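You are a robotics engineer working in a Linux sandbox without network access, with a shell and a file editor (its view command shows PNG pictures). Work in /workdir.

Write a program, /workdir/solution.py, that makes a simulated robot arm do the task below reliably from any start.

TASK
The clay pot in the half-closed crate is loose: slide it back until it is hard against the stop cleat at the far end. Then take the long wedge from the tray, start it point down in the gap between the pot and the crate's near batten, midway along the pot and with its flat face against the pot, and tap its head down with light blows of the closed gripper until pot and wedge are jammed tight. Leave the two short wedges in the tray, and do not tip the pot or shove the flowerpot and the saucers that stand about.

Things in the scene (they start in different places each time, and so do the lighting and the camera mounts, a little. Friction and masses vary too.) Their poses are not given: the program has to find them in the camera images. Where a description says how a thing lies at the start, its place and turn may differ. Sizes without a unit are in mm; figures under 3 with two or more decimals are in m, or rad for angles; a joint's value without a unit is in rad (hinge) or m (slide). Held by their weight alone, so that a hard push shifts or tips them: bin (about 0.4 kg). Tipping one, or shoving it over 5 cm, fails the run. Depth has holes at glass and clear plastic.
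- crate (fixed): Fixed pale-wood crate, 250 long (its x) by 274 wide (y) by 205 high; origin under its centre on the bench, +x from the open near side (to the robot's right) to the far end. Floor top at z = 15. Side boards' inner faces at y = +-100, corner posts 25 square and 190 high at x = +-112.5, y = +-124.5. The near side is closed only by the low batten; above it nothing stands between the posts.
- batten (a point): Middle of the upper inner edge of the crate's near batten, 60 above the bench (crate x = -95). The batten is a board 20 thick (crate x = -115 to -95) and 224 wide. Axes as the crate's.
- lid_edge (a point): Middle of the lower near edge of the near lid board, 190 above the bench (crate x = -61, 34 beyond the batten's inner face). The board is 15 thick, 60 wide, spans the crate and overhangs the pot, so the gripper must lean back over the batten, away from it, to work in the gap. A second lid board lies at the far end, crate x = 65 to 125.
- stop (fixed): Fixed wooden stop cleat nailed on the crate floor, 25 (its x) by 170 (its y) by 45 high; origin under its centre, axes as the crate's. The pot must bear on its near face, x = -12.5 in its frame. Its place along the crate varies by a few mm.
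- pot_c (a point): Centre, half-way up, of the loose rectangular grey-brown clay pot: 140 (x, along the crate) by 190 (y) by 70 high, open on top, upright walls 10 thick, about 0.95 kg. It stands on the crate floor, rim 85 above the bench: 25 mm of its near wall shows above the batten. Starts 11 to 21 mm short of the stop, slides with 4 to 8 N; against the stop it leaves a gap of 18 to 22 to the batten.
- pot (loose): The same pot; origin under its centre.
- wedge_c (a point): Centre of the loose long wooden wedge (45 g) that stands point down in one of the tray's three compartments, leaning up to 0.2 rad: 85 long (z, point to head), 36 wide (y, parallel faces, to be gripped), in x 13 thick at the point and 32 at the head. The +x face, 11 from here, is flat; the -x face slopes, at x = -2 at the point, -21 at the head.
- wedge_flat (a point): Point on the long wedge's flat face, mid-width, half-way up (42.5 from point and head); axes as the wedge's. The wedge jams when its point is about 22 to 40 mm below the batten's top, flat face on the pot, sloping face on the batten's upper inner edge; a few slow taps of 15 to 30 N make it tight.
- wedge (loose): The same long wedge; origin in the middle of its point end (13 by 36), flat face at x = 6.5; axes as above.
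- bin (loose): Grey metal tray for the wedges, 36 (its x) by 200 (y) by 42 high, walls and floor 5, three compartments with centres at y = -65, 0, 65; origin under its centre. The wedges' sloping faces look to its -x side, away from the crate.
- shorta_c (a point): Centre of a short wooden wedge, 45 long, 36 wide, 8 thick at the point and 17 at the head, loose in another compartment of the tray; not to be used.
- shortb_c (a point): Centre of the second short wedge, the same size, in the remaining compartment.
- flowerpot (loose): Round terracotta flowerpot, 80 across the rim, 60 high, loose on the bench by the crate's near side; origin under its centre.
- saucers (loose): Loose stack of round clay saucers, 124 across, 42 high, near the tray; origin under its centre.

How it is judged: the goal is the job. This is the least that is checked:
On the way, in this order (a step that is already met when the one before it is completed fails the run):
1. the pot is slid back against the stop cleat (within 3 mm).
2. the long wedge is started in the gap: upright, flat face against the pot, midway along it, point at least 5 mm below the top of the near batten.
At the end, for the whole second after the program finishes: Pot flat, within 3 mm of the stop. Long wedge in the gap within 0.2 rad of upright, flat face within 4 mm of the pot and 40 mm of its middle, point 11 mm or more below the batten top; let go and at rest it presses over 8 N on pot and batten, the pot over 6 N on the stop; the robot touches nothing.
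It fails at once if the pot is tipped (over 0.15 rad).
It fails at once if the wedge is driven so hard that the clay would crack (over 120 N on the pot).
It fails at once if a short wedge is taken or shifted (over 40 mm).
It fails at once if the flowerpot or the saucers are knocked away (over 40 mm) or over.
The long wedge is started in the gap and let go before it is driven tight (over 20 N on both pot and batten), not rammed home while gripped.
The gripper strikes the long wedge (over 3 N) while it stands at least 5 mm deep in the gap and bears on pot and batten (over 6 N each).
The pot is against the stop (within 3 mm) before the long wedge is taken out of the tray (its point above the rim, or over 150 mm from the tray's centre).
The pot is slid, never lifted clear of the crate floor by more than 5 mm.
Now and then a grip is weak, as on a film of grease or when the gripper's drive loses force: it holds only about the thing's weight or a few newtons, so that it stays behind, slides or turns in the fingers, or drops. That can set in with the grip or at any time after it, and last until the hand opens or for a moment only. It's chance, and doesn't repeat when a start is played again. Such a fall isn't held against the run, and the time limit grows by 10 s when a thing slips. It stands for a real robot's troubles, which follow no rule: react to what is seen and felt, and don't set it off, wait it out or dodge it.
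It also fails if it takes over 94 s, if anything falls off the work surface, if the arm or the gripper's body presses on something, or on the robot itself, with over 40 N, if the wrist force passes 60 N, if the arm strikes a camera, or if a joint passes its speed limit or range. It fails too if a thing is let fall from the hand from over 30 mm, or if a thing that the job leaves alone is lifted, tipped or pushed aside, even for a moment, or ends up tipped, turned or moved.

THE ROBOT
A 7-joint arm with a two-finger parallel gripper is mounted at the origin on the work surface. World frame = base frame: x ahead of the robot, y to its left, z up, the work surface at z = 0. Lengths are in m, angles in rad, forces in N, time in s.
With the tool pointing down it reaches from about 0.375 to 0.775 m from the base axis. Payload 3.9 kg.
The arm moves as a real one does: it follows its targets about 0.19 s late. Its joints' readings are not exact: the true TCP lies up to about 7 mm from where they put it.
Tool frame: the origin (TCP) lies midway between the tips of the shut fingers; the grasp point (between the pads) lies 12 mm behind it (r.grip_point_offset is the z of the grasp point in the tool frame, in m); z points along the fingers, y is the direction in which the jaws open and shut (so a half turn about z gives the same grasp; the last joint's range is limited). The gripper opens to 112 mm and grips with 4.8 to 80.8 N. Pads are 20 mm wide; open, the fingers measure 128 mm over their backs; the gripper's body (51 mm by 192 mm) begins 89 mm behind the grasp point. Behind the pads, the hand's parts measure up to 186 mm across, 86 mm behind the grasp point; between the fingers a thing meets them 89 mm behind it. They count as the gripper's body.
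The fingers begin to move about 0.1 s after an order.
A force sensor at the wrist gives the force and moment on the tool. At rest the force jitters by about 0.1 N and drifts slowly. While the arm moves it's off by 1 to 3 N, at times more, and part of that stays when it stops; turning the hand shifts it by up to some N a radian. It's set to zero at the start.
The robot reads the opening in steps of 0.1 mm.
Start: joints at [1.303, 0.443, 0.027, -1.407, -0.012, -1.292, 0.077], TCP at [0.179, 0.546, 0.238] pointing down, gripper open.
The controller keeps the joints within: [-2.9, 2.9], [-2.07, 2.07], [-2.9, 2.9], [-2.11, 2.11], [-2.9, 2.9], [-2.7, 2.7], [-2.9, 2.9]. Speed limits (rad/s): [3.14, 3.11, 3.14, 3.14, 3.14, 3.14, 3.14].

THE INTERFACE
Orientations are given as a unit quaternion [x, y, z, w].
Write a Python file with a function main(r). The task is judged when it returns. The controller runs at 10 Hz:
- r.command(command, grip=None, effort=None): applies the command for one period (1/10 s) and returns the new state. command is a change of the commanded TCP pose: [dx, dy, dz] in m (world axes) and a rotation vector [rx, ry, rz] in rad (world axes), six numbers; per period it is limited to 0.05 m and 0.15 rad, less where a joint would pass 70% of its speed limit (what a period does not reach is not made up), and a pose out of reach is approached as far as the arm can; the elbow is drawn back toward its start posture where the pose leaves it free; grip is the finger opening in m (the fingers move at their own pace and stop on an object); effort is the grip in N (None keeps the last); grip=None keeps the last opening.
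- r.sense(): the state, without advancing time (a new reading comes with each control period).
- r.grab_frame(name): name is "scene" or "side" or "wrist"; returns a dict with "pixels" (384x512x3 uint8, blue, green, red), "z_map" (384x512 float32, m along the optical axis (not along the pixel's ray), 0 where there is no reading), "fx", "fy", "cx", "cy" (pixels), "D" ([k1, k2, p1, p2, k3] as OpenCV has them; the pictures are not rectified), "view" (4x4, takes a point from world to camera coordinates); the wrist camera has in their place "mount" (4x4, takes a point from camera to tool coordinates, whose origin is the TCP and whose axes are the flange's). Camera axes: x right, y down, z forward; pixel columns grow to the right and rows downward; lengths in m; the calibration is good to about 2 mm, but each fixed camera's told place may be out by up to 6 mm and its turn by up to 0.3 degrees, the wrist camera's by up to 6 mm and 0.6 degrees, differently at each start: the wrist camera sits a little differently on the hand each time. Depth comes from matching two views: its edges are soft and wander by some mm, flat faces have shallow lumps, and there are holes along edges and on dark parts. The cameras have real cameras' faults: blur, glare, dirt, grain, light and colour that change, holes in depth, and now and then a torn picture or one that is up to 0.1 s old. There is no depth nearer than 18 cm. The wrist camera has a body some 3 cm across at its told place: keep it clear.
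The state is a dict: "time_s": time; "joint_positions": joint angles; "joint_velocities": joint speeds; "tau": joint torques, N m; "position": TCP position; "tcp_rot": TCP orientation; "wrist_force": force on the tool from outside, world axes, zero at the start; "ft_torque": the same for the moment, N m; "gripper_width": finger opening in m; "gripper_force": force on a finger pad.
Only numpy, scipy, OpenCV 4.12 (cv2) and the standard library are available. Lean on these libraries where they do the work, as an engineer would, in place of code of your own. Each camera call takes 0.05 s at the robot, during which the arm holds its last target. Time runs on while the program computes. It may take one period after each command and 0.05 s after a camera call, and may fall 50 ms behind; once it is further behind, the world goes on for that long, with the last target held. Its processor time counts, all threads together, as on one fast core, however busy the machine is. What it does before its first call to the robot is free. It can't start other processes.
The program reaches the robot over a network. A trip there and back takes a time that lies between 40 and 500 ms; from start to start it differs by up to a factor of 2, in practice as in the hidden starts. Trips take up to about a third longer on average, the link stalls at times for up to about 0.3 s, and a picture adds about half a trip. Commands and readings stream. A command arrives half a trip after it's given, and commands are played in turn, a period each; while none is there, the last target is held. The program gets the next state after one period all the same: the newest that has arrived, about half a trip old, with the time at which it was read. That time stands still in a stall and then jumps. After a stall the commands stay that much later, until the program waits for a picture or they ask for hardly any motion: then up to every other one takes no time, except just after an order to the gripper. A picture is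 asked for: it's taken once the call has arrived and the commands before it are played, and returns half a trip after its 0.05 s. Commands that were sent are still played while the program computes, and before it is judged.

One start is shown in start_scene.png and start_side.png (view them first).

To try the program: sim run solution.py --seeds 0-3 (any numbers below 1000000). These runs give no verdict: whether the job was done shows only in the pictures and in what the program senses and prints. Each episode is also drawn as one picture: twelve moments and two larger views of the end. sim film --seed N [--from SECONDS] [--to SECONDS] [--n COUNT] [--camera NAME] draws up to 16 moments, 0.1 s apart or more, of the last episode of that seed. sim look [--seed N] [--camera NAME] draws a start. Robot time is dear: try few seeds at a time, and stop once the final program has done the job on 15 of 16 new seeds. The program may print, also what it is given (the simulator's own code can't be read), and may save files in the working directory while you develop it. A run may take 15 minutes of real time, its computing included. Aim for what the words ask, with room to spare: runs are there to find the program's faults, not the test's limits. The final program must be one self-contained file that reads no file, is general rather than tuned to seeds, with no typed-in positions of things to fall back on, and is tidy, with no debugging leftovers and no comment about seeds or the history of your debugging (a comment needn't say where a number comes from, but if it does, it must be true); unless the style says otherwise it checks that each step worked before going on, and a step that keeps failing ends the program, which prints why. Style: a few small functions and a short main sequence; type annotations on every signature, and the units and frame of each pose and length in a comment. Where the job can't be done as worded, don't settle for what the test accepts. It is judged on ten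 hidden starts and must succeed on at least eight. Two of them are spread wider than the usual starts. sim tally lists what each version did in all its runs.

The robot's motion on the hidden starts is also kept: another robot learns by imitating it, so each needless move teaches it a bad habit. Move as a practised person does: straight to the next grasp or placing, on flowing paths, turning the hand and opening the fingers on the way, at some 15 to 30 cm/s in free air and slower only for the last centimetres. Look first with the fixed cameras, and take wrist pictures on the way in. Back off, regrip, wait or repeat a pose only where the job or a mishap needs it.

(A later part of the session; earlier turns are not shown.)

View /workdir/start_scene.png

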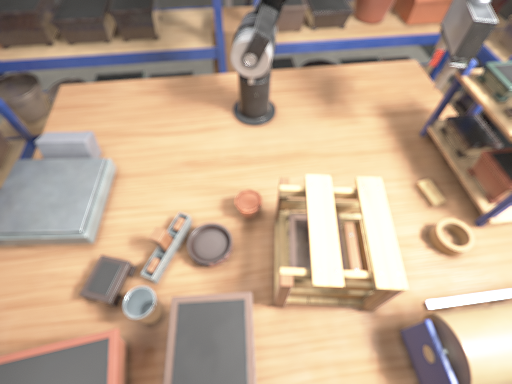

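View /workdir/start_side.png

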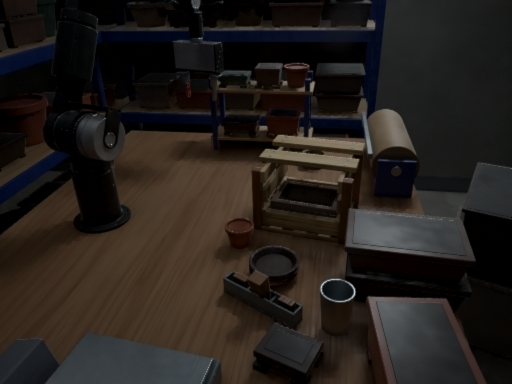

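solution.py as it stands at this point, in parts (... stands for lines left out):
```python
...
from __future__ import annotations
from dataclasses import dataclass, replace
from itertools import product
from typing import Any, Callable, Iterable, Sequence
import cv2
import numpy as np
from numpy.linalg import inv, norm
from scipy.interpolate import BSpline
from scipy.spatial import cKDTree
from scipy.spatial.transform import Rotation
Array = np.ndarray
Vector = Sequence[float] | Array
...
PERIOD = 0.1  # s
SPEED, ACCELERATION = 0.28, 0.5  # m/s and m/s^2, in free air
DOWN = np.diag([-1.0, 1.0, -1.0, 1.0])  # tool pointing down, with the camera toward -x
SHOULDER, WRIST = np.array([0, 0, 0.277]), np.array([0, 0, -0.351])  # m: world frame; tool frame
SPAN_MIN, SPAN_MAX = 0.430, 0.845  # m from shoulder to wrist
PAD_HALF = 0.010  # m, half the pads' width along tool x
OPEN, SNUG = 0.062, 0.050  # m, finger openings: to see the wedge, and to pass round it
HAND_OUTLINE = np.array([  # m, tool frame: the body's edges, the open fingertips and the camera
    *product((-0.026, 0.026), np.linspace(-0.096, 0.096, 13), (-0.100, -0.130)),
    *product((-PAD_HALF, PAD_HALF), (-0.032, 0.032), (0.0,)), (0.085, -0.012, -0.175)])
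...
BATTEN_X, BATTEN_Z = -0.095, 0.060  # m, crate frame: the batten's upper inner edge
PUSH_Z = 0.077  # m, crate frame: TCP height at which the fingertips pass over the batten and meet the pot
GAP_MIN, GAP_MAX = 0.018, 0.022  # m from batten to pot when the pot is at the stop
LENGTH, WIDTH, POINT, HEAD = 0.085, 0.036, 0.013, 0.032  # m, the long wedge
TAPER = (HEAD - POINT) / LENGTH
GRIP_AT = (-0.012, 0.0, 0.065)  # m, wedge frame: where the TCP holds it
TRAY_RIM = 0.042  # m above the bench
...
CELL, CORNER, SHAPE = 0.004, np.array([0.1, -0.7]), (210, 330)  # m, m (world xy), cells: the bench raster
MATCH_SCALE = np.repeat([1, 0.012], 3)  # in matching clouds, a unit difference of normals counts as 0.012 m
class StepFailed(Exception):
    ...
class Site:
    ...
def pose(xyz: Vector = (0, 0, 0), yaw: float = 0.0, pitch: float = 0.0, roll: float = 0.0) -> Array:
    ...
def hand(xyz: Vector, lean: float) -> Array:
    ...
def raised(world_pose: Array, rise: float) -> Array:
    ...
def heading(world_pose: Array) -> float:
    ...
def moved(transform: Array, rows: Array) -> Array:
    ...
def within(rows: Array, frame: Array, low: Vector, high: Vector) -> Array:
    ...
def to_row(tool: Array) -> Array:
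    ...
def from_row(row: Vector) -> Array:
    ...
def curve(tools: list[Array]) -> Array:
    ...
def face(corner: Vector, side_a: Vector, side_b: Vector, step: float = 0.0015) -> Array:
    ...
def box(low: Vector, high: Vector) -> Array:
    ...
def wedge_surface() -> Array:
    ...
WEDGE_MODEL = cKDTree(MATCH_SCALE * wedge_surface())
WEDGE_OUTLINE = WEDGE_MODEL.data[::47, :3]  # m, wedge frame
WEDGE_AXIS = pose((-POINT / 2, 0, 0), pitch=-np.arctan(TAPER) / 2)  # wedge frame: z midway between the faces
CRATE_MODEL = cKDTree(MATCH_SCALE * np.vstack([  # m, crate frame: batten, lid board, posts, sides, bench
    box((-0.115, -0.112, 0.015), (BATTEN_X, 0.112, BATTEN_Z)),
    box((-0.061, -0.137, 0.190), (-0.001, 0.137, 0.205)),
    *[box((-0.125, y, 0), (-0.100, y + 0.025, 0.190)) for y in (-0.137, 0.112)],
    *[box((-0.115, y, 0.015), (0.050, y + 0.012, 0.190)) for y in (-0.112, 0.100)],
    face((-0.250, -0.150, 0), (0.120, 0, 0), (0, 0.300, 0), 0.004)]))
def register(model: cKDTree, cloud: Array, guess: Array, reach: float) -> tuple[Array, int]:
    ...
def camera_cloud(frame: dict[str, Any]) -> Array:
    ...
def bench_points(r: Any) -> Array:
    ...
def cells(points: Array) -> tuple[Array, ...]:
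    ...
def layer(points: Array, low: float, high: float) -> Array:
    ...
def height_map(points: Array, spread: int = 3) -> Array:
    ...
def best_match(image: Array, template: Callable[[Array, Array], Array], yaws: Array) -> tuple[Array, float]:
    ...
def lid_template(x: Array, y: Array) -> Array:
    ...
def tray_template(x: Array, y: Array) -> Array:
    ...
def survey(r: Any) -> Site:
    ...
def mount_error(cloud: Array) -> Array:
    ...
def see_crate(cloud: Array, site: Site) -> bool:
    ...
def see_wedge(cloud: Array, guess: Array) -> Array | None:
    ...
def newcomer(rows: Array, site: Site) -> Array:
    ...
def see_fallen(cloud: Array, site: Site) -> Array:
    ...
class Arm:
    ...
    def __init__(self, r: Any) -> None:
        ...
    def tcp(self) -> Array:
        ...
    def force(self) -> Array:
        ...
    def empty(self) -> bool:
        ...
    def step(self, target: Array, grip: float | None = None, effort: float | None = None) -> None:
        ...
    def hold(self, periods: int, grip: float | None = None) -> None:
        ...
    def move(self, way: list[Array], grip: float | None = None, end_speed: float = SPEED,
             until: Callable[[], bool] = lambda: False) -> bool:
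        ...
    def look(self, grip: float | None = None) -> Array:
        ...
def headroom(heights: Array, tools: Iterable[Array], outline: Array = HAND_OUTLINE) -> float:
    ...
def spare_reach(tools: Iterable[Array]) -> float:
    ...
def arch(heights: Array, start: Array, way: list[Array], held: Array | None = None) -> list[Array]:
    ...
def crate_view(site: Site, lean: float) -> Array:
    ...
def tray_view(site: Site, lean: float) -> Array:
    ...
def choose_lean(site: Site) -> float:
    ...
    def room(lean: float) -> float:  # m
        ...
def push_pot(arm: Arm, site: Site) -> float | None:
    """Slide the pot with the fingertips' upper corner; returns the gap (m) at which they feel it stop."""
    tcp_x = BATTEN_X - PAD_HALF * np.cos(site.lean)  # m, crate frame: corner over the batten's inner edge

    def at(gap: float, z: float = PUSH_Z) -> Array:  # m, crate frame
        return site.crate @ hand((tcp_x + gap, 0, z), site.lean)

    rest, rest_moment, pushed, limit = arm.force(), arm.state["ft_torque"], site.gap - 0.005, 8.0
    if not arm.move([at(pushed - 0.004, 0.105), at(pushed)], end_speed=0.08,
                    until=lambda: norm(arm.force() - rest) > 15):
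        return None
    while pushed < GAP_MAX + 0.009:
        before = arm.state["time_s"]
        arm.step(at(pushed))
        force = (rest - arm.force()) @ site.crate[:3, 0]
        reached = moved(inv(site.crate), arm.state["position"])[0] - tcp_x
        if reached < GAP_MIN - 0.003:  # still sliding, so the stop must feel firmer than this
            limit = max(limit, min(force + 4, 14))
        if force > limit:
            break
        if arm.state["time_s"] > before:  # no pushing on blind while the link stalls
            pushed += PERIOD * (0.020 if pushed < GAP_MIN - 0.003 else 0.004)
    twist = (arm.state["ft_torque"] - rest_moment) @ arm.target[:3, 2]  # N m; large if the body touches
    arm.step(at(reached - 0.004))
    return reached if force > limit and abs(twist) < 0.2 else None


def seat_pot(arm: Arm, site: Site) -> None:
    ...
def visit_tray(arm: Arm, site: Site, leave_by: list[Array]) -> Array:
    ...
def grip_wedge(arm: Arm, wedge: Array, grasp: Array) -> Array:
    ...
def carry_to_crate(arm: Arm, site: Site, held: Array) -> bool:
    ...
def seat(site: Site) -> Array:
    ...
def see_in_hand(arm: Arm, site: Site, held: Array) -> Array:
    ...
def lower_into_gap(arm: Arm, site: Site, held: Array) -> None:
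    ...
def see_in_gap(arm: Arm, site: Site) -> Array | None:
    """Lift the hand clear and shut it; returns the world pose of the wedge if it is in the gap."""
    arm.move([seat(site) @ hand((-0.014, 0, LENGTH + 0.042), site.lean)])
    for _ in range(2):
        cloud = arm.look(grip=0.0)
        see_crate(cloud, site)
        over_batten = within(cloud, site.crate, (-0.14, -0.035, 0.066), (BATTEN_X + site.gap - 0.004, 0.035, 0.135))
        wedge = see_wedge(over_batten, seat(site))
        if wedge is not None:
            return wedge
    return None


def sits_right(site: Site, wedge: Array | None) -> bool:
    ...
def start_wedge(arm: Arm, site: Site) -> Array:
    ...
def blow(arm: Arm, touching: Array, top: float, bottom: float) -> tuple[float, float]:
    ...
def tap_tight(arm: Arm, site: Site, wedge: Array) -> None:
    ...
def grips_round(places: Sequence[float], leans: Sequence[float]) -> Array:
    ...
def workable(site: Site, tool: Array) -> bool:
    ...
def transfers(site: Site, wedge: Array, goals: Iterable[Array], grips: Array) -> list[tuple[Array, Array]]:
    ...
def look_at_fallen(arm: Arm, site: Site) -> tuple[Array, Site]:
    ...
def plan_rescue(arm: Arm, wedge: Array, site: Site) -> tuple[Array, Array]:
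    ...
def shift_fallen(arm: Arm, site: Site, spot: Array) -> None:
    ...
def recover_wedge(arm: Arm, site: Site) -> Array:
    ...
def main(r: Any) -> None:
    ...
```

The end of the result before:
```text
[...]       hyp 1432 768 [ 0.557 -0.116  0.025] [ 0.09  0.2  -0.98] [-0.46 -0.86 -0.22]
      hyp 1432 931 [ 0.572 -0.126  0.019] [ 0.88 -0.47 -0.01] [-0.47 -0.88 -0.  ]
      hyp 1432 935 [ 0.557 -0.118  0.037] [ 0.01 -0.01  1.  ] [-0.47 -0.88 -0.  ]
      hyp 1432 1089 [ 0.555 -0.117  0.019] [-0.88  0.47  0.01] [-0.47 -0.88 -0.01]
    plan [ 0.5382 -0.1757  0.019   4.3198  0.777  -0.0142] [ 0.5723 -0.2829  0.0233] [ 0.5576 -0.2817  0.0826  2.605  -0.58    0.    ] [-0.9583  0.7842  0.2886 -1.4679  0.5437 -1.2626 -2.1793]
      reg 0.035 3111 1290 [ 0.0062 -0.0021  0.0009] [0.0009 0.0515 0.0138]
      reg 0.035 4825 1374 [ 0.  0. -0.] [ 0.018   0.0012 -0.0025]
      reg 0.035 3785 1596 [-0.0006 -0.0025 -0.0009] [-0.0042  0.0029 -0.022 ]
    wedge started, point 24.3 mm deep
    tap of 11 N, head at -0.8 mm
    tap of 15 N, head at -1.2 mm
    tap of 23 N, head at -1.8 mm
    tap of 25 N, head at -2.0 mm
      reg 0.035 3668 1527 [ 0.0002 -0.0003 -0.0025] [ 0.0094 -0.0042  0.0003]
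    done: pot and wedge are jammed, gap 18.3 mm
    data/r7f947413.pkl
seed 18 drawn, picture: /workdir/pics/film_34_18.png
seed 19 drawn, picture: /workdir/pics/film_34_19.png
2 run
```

```bash
cd /workdir; python3 - <<'E'
s=open('solution.py').read()
def rep(a,b):
    global s
    assert s.count(a)==1,a
    s=s.replace(a,b)
rep("while pushed < GAP_MAX + 0.009","while pushed < GAP_MAX + 0.012")
rep('''        over_batten = within(cloud, site.crate, (-0.14, -0.035, 0.066), (BATTEN_X + site.gap - 0.004, 0.035, 0.135))
        wedge = see_wedge(over_batten, seat(site))
''','''        by_pot = within(cloud, seat(site), (-0.065, -0.035, 0), (-0.004, 0.035, LENGTH + 0.028))
        wedge = see_wedge(by_pot[by_pot[:, 2] > moved(site.crate, np.array([BATTEN_X, 0, 0.066]))[2]], seat(site))
''')
rep("wedge = see_wedge(by_pot[by_pot[:, 2] > moved(site.crate, np.array([BATTEN_X, 0, 0.066]))[2]], seat(site))","wedge = see_wedge(by_pot[moved(inv(site.crate), by_pot)[:, 2] > BATTEN_Z + 0.006], seat(site))")
open('solution.py','w').write(s)
E
awk 'length>120{print FILENAME": "FNR}' solution.py; wc -l solution.py; python3 -m pyflakes solution.py; sed -n '395,660p' solution.py
python3 - <<'E'
import pickle,numpy as np
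d=pickle.load(open('data/r4ea0fcaa.pkl','rb'))
print(' '.join('%d'%(np.linalg.norm(c[:3])*1000) for c,g,s in d['log']))
E
```

View /workdir/pics/film_34_19.png

```text
721 solution.py
            frame = self.r.grab_frame("wrist")
            self.state = self.r.sense()
            if np.abs(self.state["joint_velocities"]).max() < 0.15:
                break
        if np.abs(self.tcp() - self.target)[:3, 3].max() > 0.004:  # motion that was not reached is lost
            self.target = self.tcp()
        return moved(self.tcp() @ pose(self.mount_shift) @ frame["mount"], camera_cloud(frame))


def headroom(heights: Array, tools: Iterable[Array], outline: Array = HAND_OUTLINE) -> float:
    """Least height (m) of a tool-frame outline above a height map, over some tool poses."""
    points = np.vstack([moved(tool, outline) for tool in tools])
    return float(np.min(points[:, 2] - heights[cells(points)]))


def spare_reach(tools: Iterable[Array]) -> float:
    """How far (m) the worst of some tool poses lies inside the arm's reach."""
    spans = [norm(moved(tool, WRIST) - SHOULDER) for tool in tools]
    return min(min(spans) - SPAN_MIN, SPAN_MAX - max(spans))


def arch(heights: Array, start: Array, way: list[Array], held: Array | None = None) -> list[Array]:
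    """A way of tool poses, all but the last raised until the hand and a wedge (held: tool frame) pass clear."""
    outline = HAND_OUTLINE if held is None else np.vstack([HAND_OUTLINE, moved(held, WEDGE_OUTLINE)])
    ways = ([raised(tool, rise) for tool in way[:-1]] + way[-1:] for rise in np.arange(0, 0.13, 0.03))
    return max(ways, key=lambda w: min(0.025, headroom(heights, map(from_row, curve([start, *w])[12:90:3]), outline)))


def crate_view(site: Site, lean: float) -> Array:
    """Tool pose from which the wrist camera sees the crate's open side."""
    return site.crate @ hand((-0.140, 0, 0.140), lean)


def tray_view(site: Site, lean: float) -> Array:
    """Tool pose, on the way in to the wedge, from which the wrist camera sees it."""
    return site.slot @ hand((-0.045, 0, 0.125), lean)


def choose_lean(site: Site) -> float:
    """Lean (rad) that keeps the gripper's body out of the crate as far as clutter and reach allow."""
    def room(lean: float) -> float:  # m
        tools = [site.crate @ hand((-0.112, 0, 0.075), lean), site.crate @ hand((-0.085, 0, 0.075), lean),
                 crate_view(site, lean), tray_view(site, lean), site.slot @ hand((-0.01, 0, 0.07), lean + 0.1)]
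        return min(0.006, headroom(site.clutter, tools), spare_reach(tools))

    return max([0.65, 0.60, 0.56, 0.72, 0.52, 0.48, 0.44, 0.40, 0.36], key=room)


# ------------------------------------------------------------------ the pot

def push_pot(arm: Arm, site: Site) -> float | None:
    """Slide the pot with the fingertips' upper corner; returns the gap (m) at which they feel it stop."""
    tcp_x = BATTEN_X - PAD_HALF * np.cos(site.lean)  # m, crate frame: corner over the batten's inner edge

    def at(gap: float, z: float = PUSH_Z) -> Array:  # m, crate frame
        return site.crate @ hand((tcp_x + gap, 0, z), site.lean)

    rest, rest_moment, pushed, limit = arm.force(), arm.state["ft_torque"], site.gap - 0.005, 8.0
    if not arm.move([at(pushed - 0.004, 0.105), at(pushed)], end_speed=0.08,
                    until=lambda: norm(arm.force() - rest) > 15):
        return None
    while pushed < GAP_MAX + 0.012:
        before = arm.state["time_s"]
        arm.step(at(pushed))
        force = (rest - arm.force()) @ site.crate[:3, 0]
        reached = moved(inv(site.crate), arm.state["position"])[0] - tcp_x
        if reached < GAP_MIN - 0.003:  # still sliding, so the stop must feel firmer than this
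            limit = max(limit, min(force + 4, 14))
        if force > limit:
            break
        if arm.state["time_s"] > before:  # no pushing on blind while the link stalls
            pushed += PERIOD * (0.020 if pushed < GAP_MIN - 0.003 else 0.004)
    twist = (arm.state["ft_torque"] - rest_moment) @ arm.target[:3, 2]  # N m; large if the body touches
    arm.step(at(reached - 0.004))
    return reached if force > limit and abs(twist) < 0.2 else None


def seat_pot(arm: Arm, site: Site) -> None:
    """Go to the crate, shutting the fingers on the way, and slide the pot back against the stop."""
    way = [site.crate @ hand((-0.18, 0, 0.31), site.lean), crate_view(site, site.lean)]
    for _ in range(3):
        arm.move(way, grip=0.0)
        cloud = arm.look()
        error = mount_error(moved(inv(arm.tcp()), cloud))
        arm.mount_shift += error
        if see_crate(moved(pose(arm.tcp()[:3, :3] @ error), cloud), site):
            felt = push_pot(arm, site)
            if felt is not None and GAP_MIN - 0.003 < felt < GAP_MAX + 0.004:
                print(f"pot at the stop, gap {1000 * felt:.1f} mm")
                return
        way = way[-1:]
    raise StepFailed("the pot could not be slid back against the stop")


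# ------------------------------------------------------------------ the wedge

def visit_tray(arm: Arm, site: Site, leave_by: list[Array]) -> Array:
    """Go past some tool poses to the tray, opening the fingers; returns the long wedge's world pose."""
    view = tray_view(site, site.lean)
    arm.move(arch(site.clutter, arm.target, [*leave_by, raised(view, 0.04), view]), grip=OPEN)
    for _ in range(3):
        above_rim = within(arm.look(), site.slot, (-0.050, -0.045, 0.057), (0.040, 0.045, 0.115))
        wedge = see_wedge(above_rim, site.slot @ pose((0.007, 0, 0.005), pitch=-0.1))
        if wedge is not None:
            x, y, _ = moved(wedge @ WEDGE_AXIS, np.array([0, 0, TRAY_RIM - 0.005]))
            site.slot = pose((x, y, 0), heading(wedge))
            return wedge
    raise StepFailed("the long wedge is neither in its compartment nor anywhere it can be seen")


def grip_wedge(arm: Arm, wedge: Array, grasp: Array) -> Array:
    """Close the fingers on the wedge at a tool pose; returns the wedge's pose in the tool frame."""
    arm.move([grasp @ pose((0, 0, -0.03)), grasp], grip=SNUG, end_speed=0.08)
    arm.hold(1)
    for _ in range(12):
        arm.step(grasp, grip=0.0, effort=20.0)
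        if arm.state["gripper_force"] > 4:
            break
    arm.held_width = min(arm.state["gripper_width"], WIDTH)
    return inv(arm.tcp()) @ wedge


def carry_to_crate(arm: Arm, site: Site, held: Array) -> bool:
    """Draw the wedge (held: tool frame) out lengthwise and bring it over the batten; False if it is lost."""
    drawn = [arm.target @ held @ pose((0, 0, z)) @ inv(held) for z in (0.02, 0.11)]
    arriving = [site.crate @ pose(point) @ inv(held) for point in [(-0.19, 0, 0.125), (-0.10, 0, 0.095)]]
    return arm.move([drawn[0], *arch(site.clutter, drawn[0], [drawn[1], *arriving], held)], until=arm.empty)


def seat(site: Site) -> Array:
    """World pose in which the wedge just fills the gap."""
    return site.crate @ pose((BATTEN_X + site.gap, 0, BATTEN_Z - (site.gap - POINT) / TAPER))


def see_in_hand(arm: Arm, site: Site, held: Array) -> Array:
    """The wedge's pose in the tool frame as seen over the batten, in case it has slid or turned."""
    for _ in range(2):
        cloud = arm.look()
        between_fingers = within(cloud, arm.tcp(), (-0.05, -0.016, -0.05), (0.08, 0.016, 0.10))
        over_pot = within(between_fingers, site.crate, (-0.2, -0.1, 0.091), (-0.065, 0.1, 0.22))
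        wedge = see_wedge(over_pot, arm.tcp() @ held)
        if see_crate(cloud, site) and wedge is not None:
            return inv(arm.tcp()) @ wedge
    return held


def lower_into_gap(arm: Arm, site: Site, held: Array) -> None:
    """Lower the wedge (held: tool frame) along the pot's wall and let go just short of its seat."""
    wall, rest = BATTEN_X + site.gap, arm.force()
    way = [site.crate @ pose((wall - 0.006, 0, 0.088)), site.crate @ pose((wall - 0.0015, 0, 0.068)),
           seat(site) @ pose((-0.001, 0, 0.006))]
    if not arm.move([wedge @ inv(held) for wedge in way], end_speed=0.04, until=lambda: (arm.force() - rest)[2] > 6):
        arm.step(arm.tcp())
    arm.hold(2)
    arm.hold(3, grip=OPEN)


def see_in_gap(arm: Arm, site: Site) -> Array | None:
    """Lift the hand clear and shut it; returns the world pose of the wedge if it is in the gap."""
    arm.move([seat(site) @ hand((-0.014, 0, LENGTH + 0.042), site.lean)])
    for _ in range(2):
        cloud = arm.look(grip=0.0)
        see_crate(cloud, site)
        by_pot = within(cloud, seat(site), (-0.065, -0.035, 0), (-0.004, 0.035, LENGTH + 0.028))
        wedge = see_wedge(by_pot[moved(inv(site.crate), by_pot)[:, 2] > BATTEN_Z + 0.006], seat(site))
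        if wedge is not None:
            return wedge
    return None


def sits_right(site: Site, wedge: Array | None) -> bool:
    """Whether the wedge (world pose) stands upright and deep in the gap, its flat face on the pot."""
    if wedge is None:
        return False
    local = inv(site.crate) @ wedge
    flat_x = moved(local, np.array([0, 0, LENGTH / 2]))[0]
    return local[2, 2] > np.cos(0.15) and abs(flat_x - BATTEN_X - site.gap) < 0.004 and local[2, 3] < BATTEN_Z - 0.011


def start_wedge(arm: Arm, site: Site) -> Array:
    """Take the long wedge from the tray and start it in the gap; returns its world pose there."""
    wedge = visit_tray(arm, site, [site.crate @ hand(xyz, site.lean) for xyz in [(-0.115, 0, 0.10), (-0.19, 0, 0.17)]])
    for _ in range(4):
        held, wedge = grip_wedge(arm, wedge, wedge @ hand(GRIP_AT, site.lean)), None
        if carry_to_crate(arm, site, held):
            held = see_in_hand(arm, site, held)
            if not arm.empty():
                lower_into_gap(arm, site, held)
            wedge = see_in_gap(arm, site)
            if sits_right(site, wedge):
                print(f"wedge started, point {1000 * (BATTEN_Z - (inv(site.crate) @ wedge)[2, 3]):.1f} mm deep")
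                return wedge
            arm.hold(4, grip=OPEN)
        print("the wedge slipped or sits badly; taking it again")
        if wedge is None:
            wedge = recover_wedge(arm, site)
    raise StepFailed("the wedge could not be started in the gap")


def blow(arm: Arm, touching: Array, top: float, bottom: float) -> tuple[float, float]:
    """One stroke between heights (m) over a tool pose; returns its peak force (N) and the height reached."""
    rest, forces, heights = arm.force()[2], [], []
    for period, share in enumerate([0.35, 0.7, 0.9, 1, 1, 0.5] + [0] * 12):
        arm.step(raised(touching, top + share * (bottom - top)))
        rest = min(rest, arm.force()[2]) if period < 4 else rest
        if period >= 4:  # readings come late: the first ones still show the stroke before
            forces.append(arm.force()[2] - rest)
            heights.append((arm.tcp() - touching)[2, 3])
        if period >= 7 and min(heights) + 0.0005 < heights[-1] and min(heights) < heights[0] - 0.001:
            break
    return max(forces), min(heights)


def tap_tight(arm: Arm, site: Site, wedge: Array) -> None:
    """Tap the head with the shut fingertips' lower corner until a firm blow no longer moves it."""
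    head = pose(moved(wedge, np.array([-0.014, 0, LENGTH])), heading(site.crate))
    touching = head @ hand((0, 0, 0), site.lean) @ pose((-PAD_HALF, 0, 0))
    top, bottom, firm_at = 0.010, -0.004, np.inf  # m over the head as it was seen
    arm.move([raised(touching, top)])
    for _ in range(12):
        force, lowest = blow(arm, touching, top, bottom)
        print(f"tap of {force:.0f} N, head at {1000 * lowest:.1f} mm")
        if force > 21 and firm_at - lowest < 0.0004:
            return
        top, firm_at = lowest + 0.011, lowest if force > 15 else firm_at
        bottom -= np.clip((25 - force) / 5000, -0.003, 0.003 if firm_at == np.inf else 0.0015)
    raise StepFailed("the wedge does not come tight")


# ------------------------------------------------------------------ after a slip

def grips_round(places: Sequence[float], leans: Sequence[float]) -> Array:
    """Tool poses (wedge frame) on all four sides of the wedge, at places (m) along and leans (rad) to its axis."""
    return np.array([WEDGE_AXIS @ pose((0, 0, place), side) @ hand((0, 0, 0), lean) @ pose(yaw=flip)
                     for place, lean, side, flip in product(places, leans, np.arange(4) * np.pi / 2, (0, np.pi))])


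def workable(site: Site, tool: Array) -> bool:
    """Whether the hand can take a tool pose near the bench, clear of things and of its wrist's limits."""
    bearing = np.arctan2(tool[1, 3], tool[0, 3])
    outward = tool[:2, 2] @ (np.cos(bearing), np.sin(bearing))
    return (abs(to_row(tool)[3] - bearing - np.pi) < 2.3 and outward < 0.45 and spare_reach([tool]) > 0.005
            and headroom(site.heights, [tool]) > -0.002)


def transfers(site: Site, wedge: Array, goals: Iterable[Array], grips: Array) -> list[tuple[Array, Array]]:
    """Pairs of a world grasp, made from some grips (wedge frame), and the first goal (world pose) it can reach."""
    grips = [grip for grip in grips[(wedge @ grips)[:, 2, 2] < -0.5] if workable(site, wedge @ grip)]
    for goal in goals if grips else []:
        if pairs := [(wedge @ grip, goal) for grip in grips if workable(site, goal @ grip)]:
            return pairs
    return []


def look_at_fallen(arm: Arm, site: Site) -> tuple[Array, Site]:
    """The fallen wedge's world pose, and the site with the heights round it as the wrist camera sees them."""
    cloud = arm.look()
    wedge = see_fallen(cloud, site)
    cloud = cloud[moved(inv(arm.tcp()), cloud[:, :3])[:, 2] > 0.02, :3]  # beyond the fingertips
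    seen = cv2.morphologyEx(layer(cloud, -0.02, 0.25), cv2.MORPH_CLOSE, np.ones((11, 11), np.uint8)) > 0
    others = cloud[(np.abs(moved(inv(wedge), cloud) - (-HEAD / 2, 0, LENGTH / 2)) > (0.022, 0.024, 0.050)).any(axis=1)]
    return wedge, replace(site, heights=np.where(seen, height_map(others, 1), site.heights))


def plan_rescue(arm: Arm, wedge: Array, site: Site) -> tuple[Array, Array]:
    """Tool pose to grip the fallen wedge, and the world pose to give it: in the tray, or else lying handier."""
8 9 15 20 25 27 27 27 27 27 27 27 27 27 27 27 27 27 27 27 27 27 27 27 27 27 27 27 27 27 26 23 18 13 8 4 0 0 0 3 7 11 16 15 11 7 2 0 2 1 2 2 1 2 1 1 0 0 0 0 0 0 0 0 0 0 0 0 0 0 0 0 0 0 0 0 0 0 0 0 0 8 4 8 13 17 22 26 26 26 26 26 26 26 26 26 26 26 22 17 13 8 4 0 0 0 2 6 11 14 11 7 7 6 2 0 0 0 0 0 0 0 3 7 12 17 21 25 26 26 26 26 26 26 26 26 22 18 13 9 5 0 0 0 3 8 12 14 10 5 3 3 3 3 3 0 0 0 0 0 2 7 11 14 11 7 2 0 0 0 2 6 10 6 2 4 4 2 1 0 7 7 0 0 0 6 5 3 1 0 8 8 0 0 0 6 6 3 1 0 9 9 0 0 0 7 6 3 1 0 9 9 0 0 0 2 7 11 7 2 0 0 0
```

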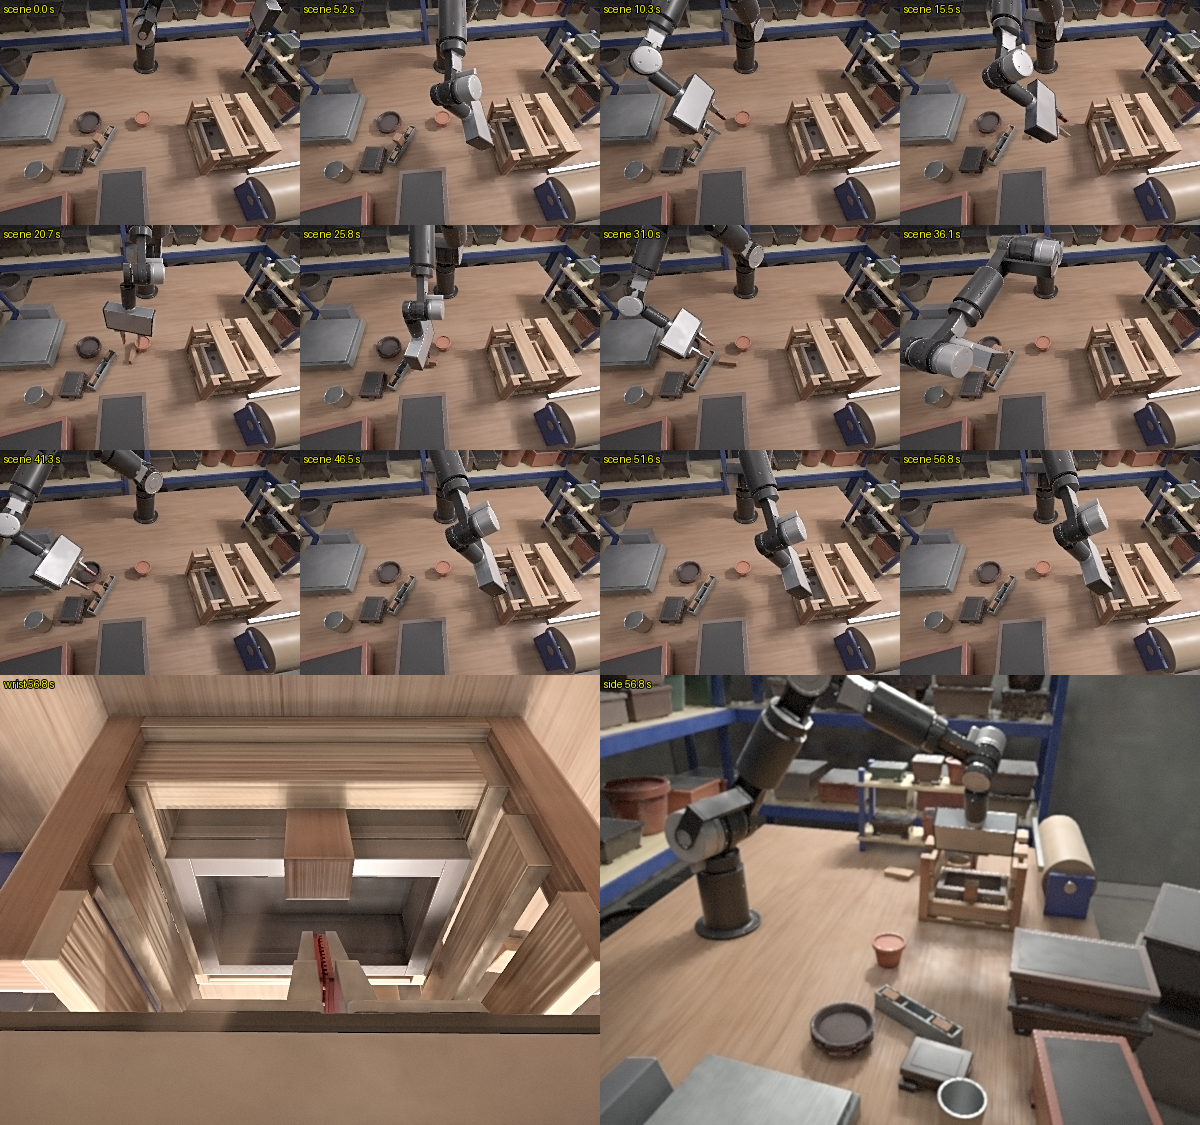

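```bash
cd /workdir; python3 - <<'E'
s=open('solution.py').read()
def rep(a,b):
    global s
    assert s.count(a)==1,a
    s=s.replace(a,b)
a=s.index("def lower_into_gap"); b=s.index("def see_in_gap")
s=s[:a]+'''def lower_into_gap(arm: Arm, site: Site, held: Array) -> None:
    """Lower the wedge (held: tool frame) along the pot's wall and let go just short of its seat."""
    for _ in range(3):
        held = see_in_hand(arm, site, held)
        if arm.empty():
            return
        hover, wall, rest = arm.target, BATTEN_X + site.gap, arm.force()
        way = [site.crate @ pose((wall - 0.006, 0, 0.088)), site.crate @ pose((wall - 0.0015, 0, 0.068)),
               seat(site) @ pose((-0.001, 0, 0.006))]
        if not arm.move([wedge @ inv(held) for wedge in way], end_speed=0.04,
                        until=lambda: (arm.force() - rest)[2] > 6):
            arm.step(arm.tcp())
        arm.hold(2)
        if (inv(site.crate) @ arm.tcp() @ held)[2, 3] < BATTEN_Z - 0.005 and (arm.force() - rest)[2] < 10:
            arm.hold(3, grip=OPEN)
            return
        arm.move([raised(arm.target, 0.03), hover])
    raise StepFailed("the wedge's point keeps catching at the gap")


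'''+s[b:]
rep('''            held = see_in_hand(arm, site, held)
            if not arm.empty():
                lower_into_gap(arm, site, held)
''','''            lower_into_gap(arm, site, held)
''')
open('solution.py','w').write(s)
E
python3 - <<'E'
import pickle,glob,numpy as np,sys
sys.path.insert(0,'/workdir')
import solution
E
grep -n "DBG\|seed" solution.py; sim run solution.py --seeds 100-107
```

```text
seed 100: ran (26.22 s, 0.8 s of it while the program computed)
  peaks (forces smoothed over 0.04 s; joint_speed as a share of its limit): {'wrist_N': 29.74, 'joint_speed': 0.2}
  printed:
    pot at the stop, gap 20.1 mm
    wedge started, point 41.0 mm deep
    tap of 25 N, head at -1.1 mm
    tap of 15 N, head at -0.8 mm
    tap of 27 N, head at -1.3 mm
    tap of 26 N, head at -1.3 mm
    done: pot and wedge are jammed, gap 21.6 mm
seed 101: ran (28.49 s, 0.77 s of it while the program computed)
  peaks (forces smoothed over 0.04 s; joint_speed as a share of its limit): {'wrist_N': 25.44, 'joint_speed': 0.23}
  printed:
    pot at the stop, gap 20.6 mm
    wedge started, point 28.7 mm deep
    tap of 14 N, head at -1.7 mm
    tap of 20 N, head at -2.3 mm
    tap of 25 N, head at -2.6 mm
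    done: pot and wedge are jammed, gap 18.9 mm
seed 102: ran (27.89 s, 0.81 s of it while the program computed)
  peaks (forces smoothed over 0.04 s; joint_speed as a share of its limit): {'wrist_N': 28.01, 'joint_speed': 0.23}
  printed:
    pot at the stop, gap 20.3 mm
    wedge started, point 35.7 mm deep
    tap of 24 N, head at -0.4 mm
    tap of 17 N, head at -0.2 mm
    tap of 27 N, head at -0.6 mm
    done: pot and wedge are jammed, gap 20.6 mm
seed 103: ran (25.8 s, 0.79 s of it while the program computed)
  peaks (forces smoothed over 0.04 s; joint_speed as a share of its limit): {'wrist_N': 24.03, 'joint_speed': 0.21}
  printed:
    pot at the stop, gap 21.0 mm
    wedge started, point 38.6 mm deep
    tap of 18 N, head at -1.1 mm
    tap of 20 N, head at -1.3 mm
    tap of 25 N, head at -1.6 mm
    done: pot and wedge are jammed, gap 21.4 mm
seed 104: ran (27.08 s, 0.8 s of it while the program computed)
  peaks (forces smoothed over 0.04 s; joint_speed as a share of its limit): {'wrist_N': 29.7, 'joint_speed': 0.22}
  printed:
    pot at the stop, gap 21.1 mm
    wedge started, point 30.3 mm deep
    tap of 12 N, head at -1.8 mm
    tap of 16 N, head at -2.1 mm
    tap of 27 N, head at -3.0 mm
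    tap of 29 N, head at -3.0 mm
    done: pot and wedge are jammed, gap 19.4 mm
seed 105: ran (26.22 s, 0.79 s of it while the program computed)
  peaks (forces smoothed over 0.04 s; joint_speed as a share of its limit): {'wrist_N': 21.68, 'joint_speed': 0.21}
  printed:
    pot at the stop, gap 20.7 mm
    wedge started, point 29.9 mm deep
    tap of 12 N, head at -1.7 mm
    tap of 19 N, head at -2.4 mm
    tap of 23 N, head at -2.7 mm
    done: pot and wedge are jammed, gap 19.4 mm
seed 106: ran (26.28 s, 0.92 s of it while the program computed)
  peaks (forces smoothed over 0.04 s; joint_speed as a share of its limit): {'wrist_N': 26.11, 'joint_speed': 0.24}
  printed:
    pot at the stop, gap 19.2 mm
    wedge started, point 29.3 mm deep
    tap of 16 N, head at -0.9 mm
    tap of 21 N, head at -1.3 mm
    tap of 26 N, head at -1.7 mm
    done: pot and wedge are jammed, gap 19.2 mm
seed 107: ran (26.46 s, 0.8 s of it while the program computed)
  peaks (forces smoothed over 0.04 s; joint_speed as a share of its limit): {'wrist_N': 23.66, 'joint_speed': 0.24}
  printed:
    pot at the stop, gap 21.0 mm
    wedge started, point 34.5 mm deep
    tap of 13 N, head at -1.0 mm
    tap of 20 N, head at -1.5 mm
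    tap of 24 N, head at -1.8 mm
    done: pot and wedge are jammed, gap 19.9 mm
seed 100 drawn, picture: /workdir/pics/film_42_100.png
seed 101 drawn, picture: /workdir/pics/film_42_101.png
seed 102 drawn, picture: /workdir/pics/film_42_102.png
seed 103 drawn, picture: /workdir/pics/film_42_103.png
seed 104 drawn, picture: /workdir/pics/film_42_104.png
seed 105 drawn, picture: /workdir/pics/film_42_105.png
seed 106 drawn, picture: /workdir/pics/film_42_106.png
seed 107 drawn, picture: /workdir/pics/film_42_107.png
8 run
```

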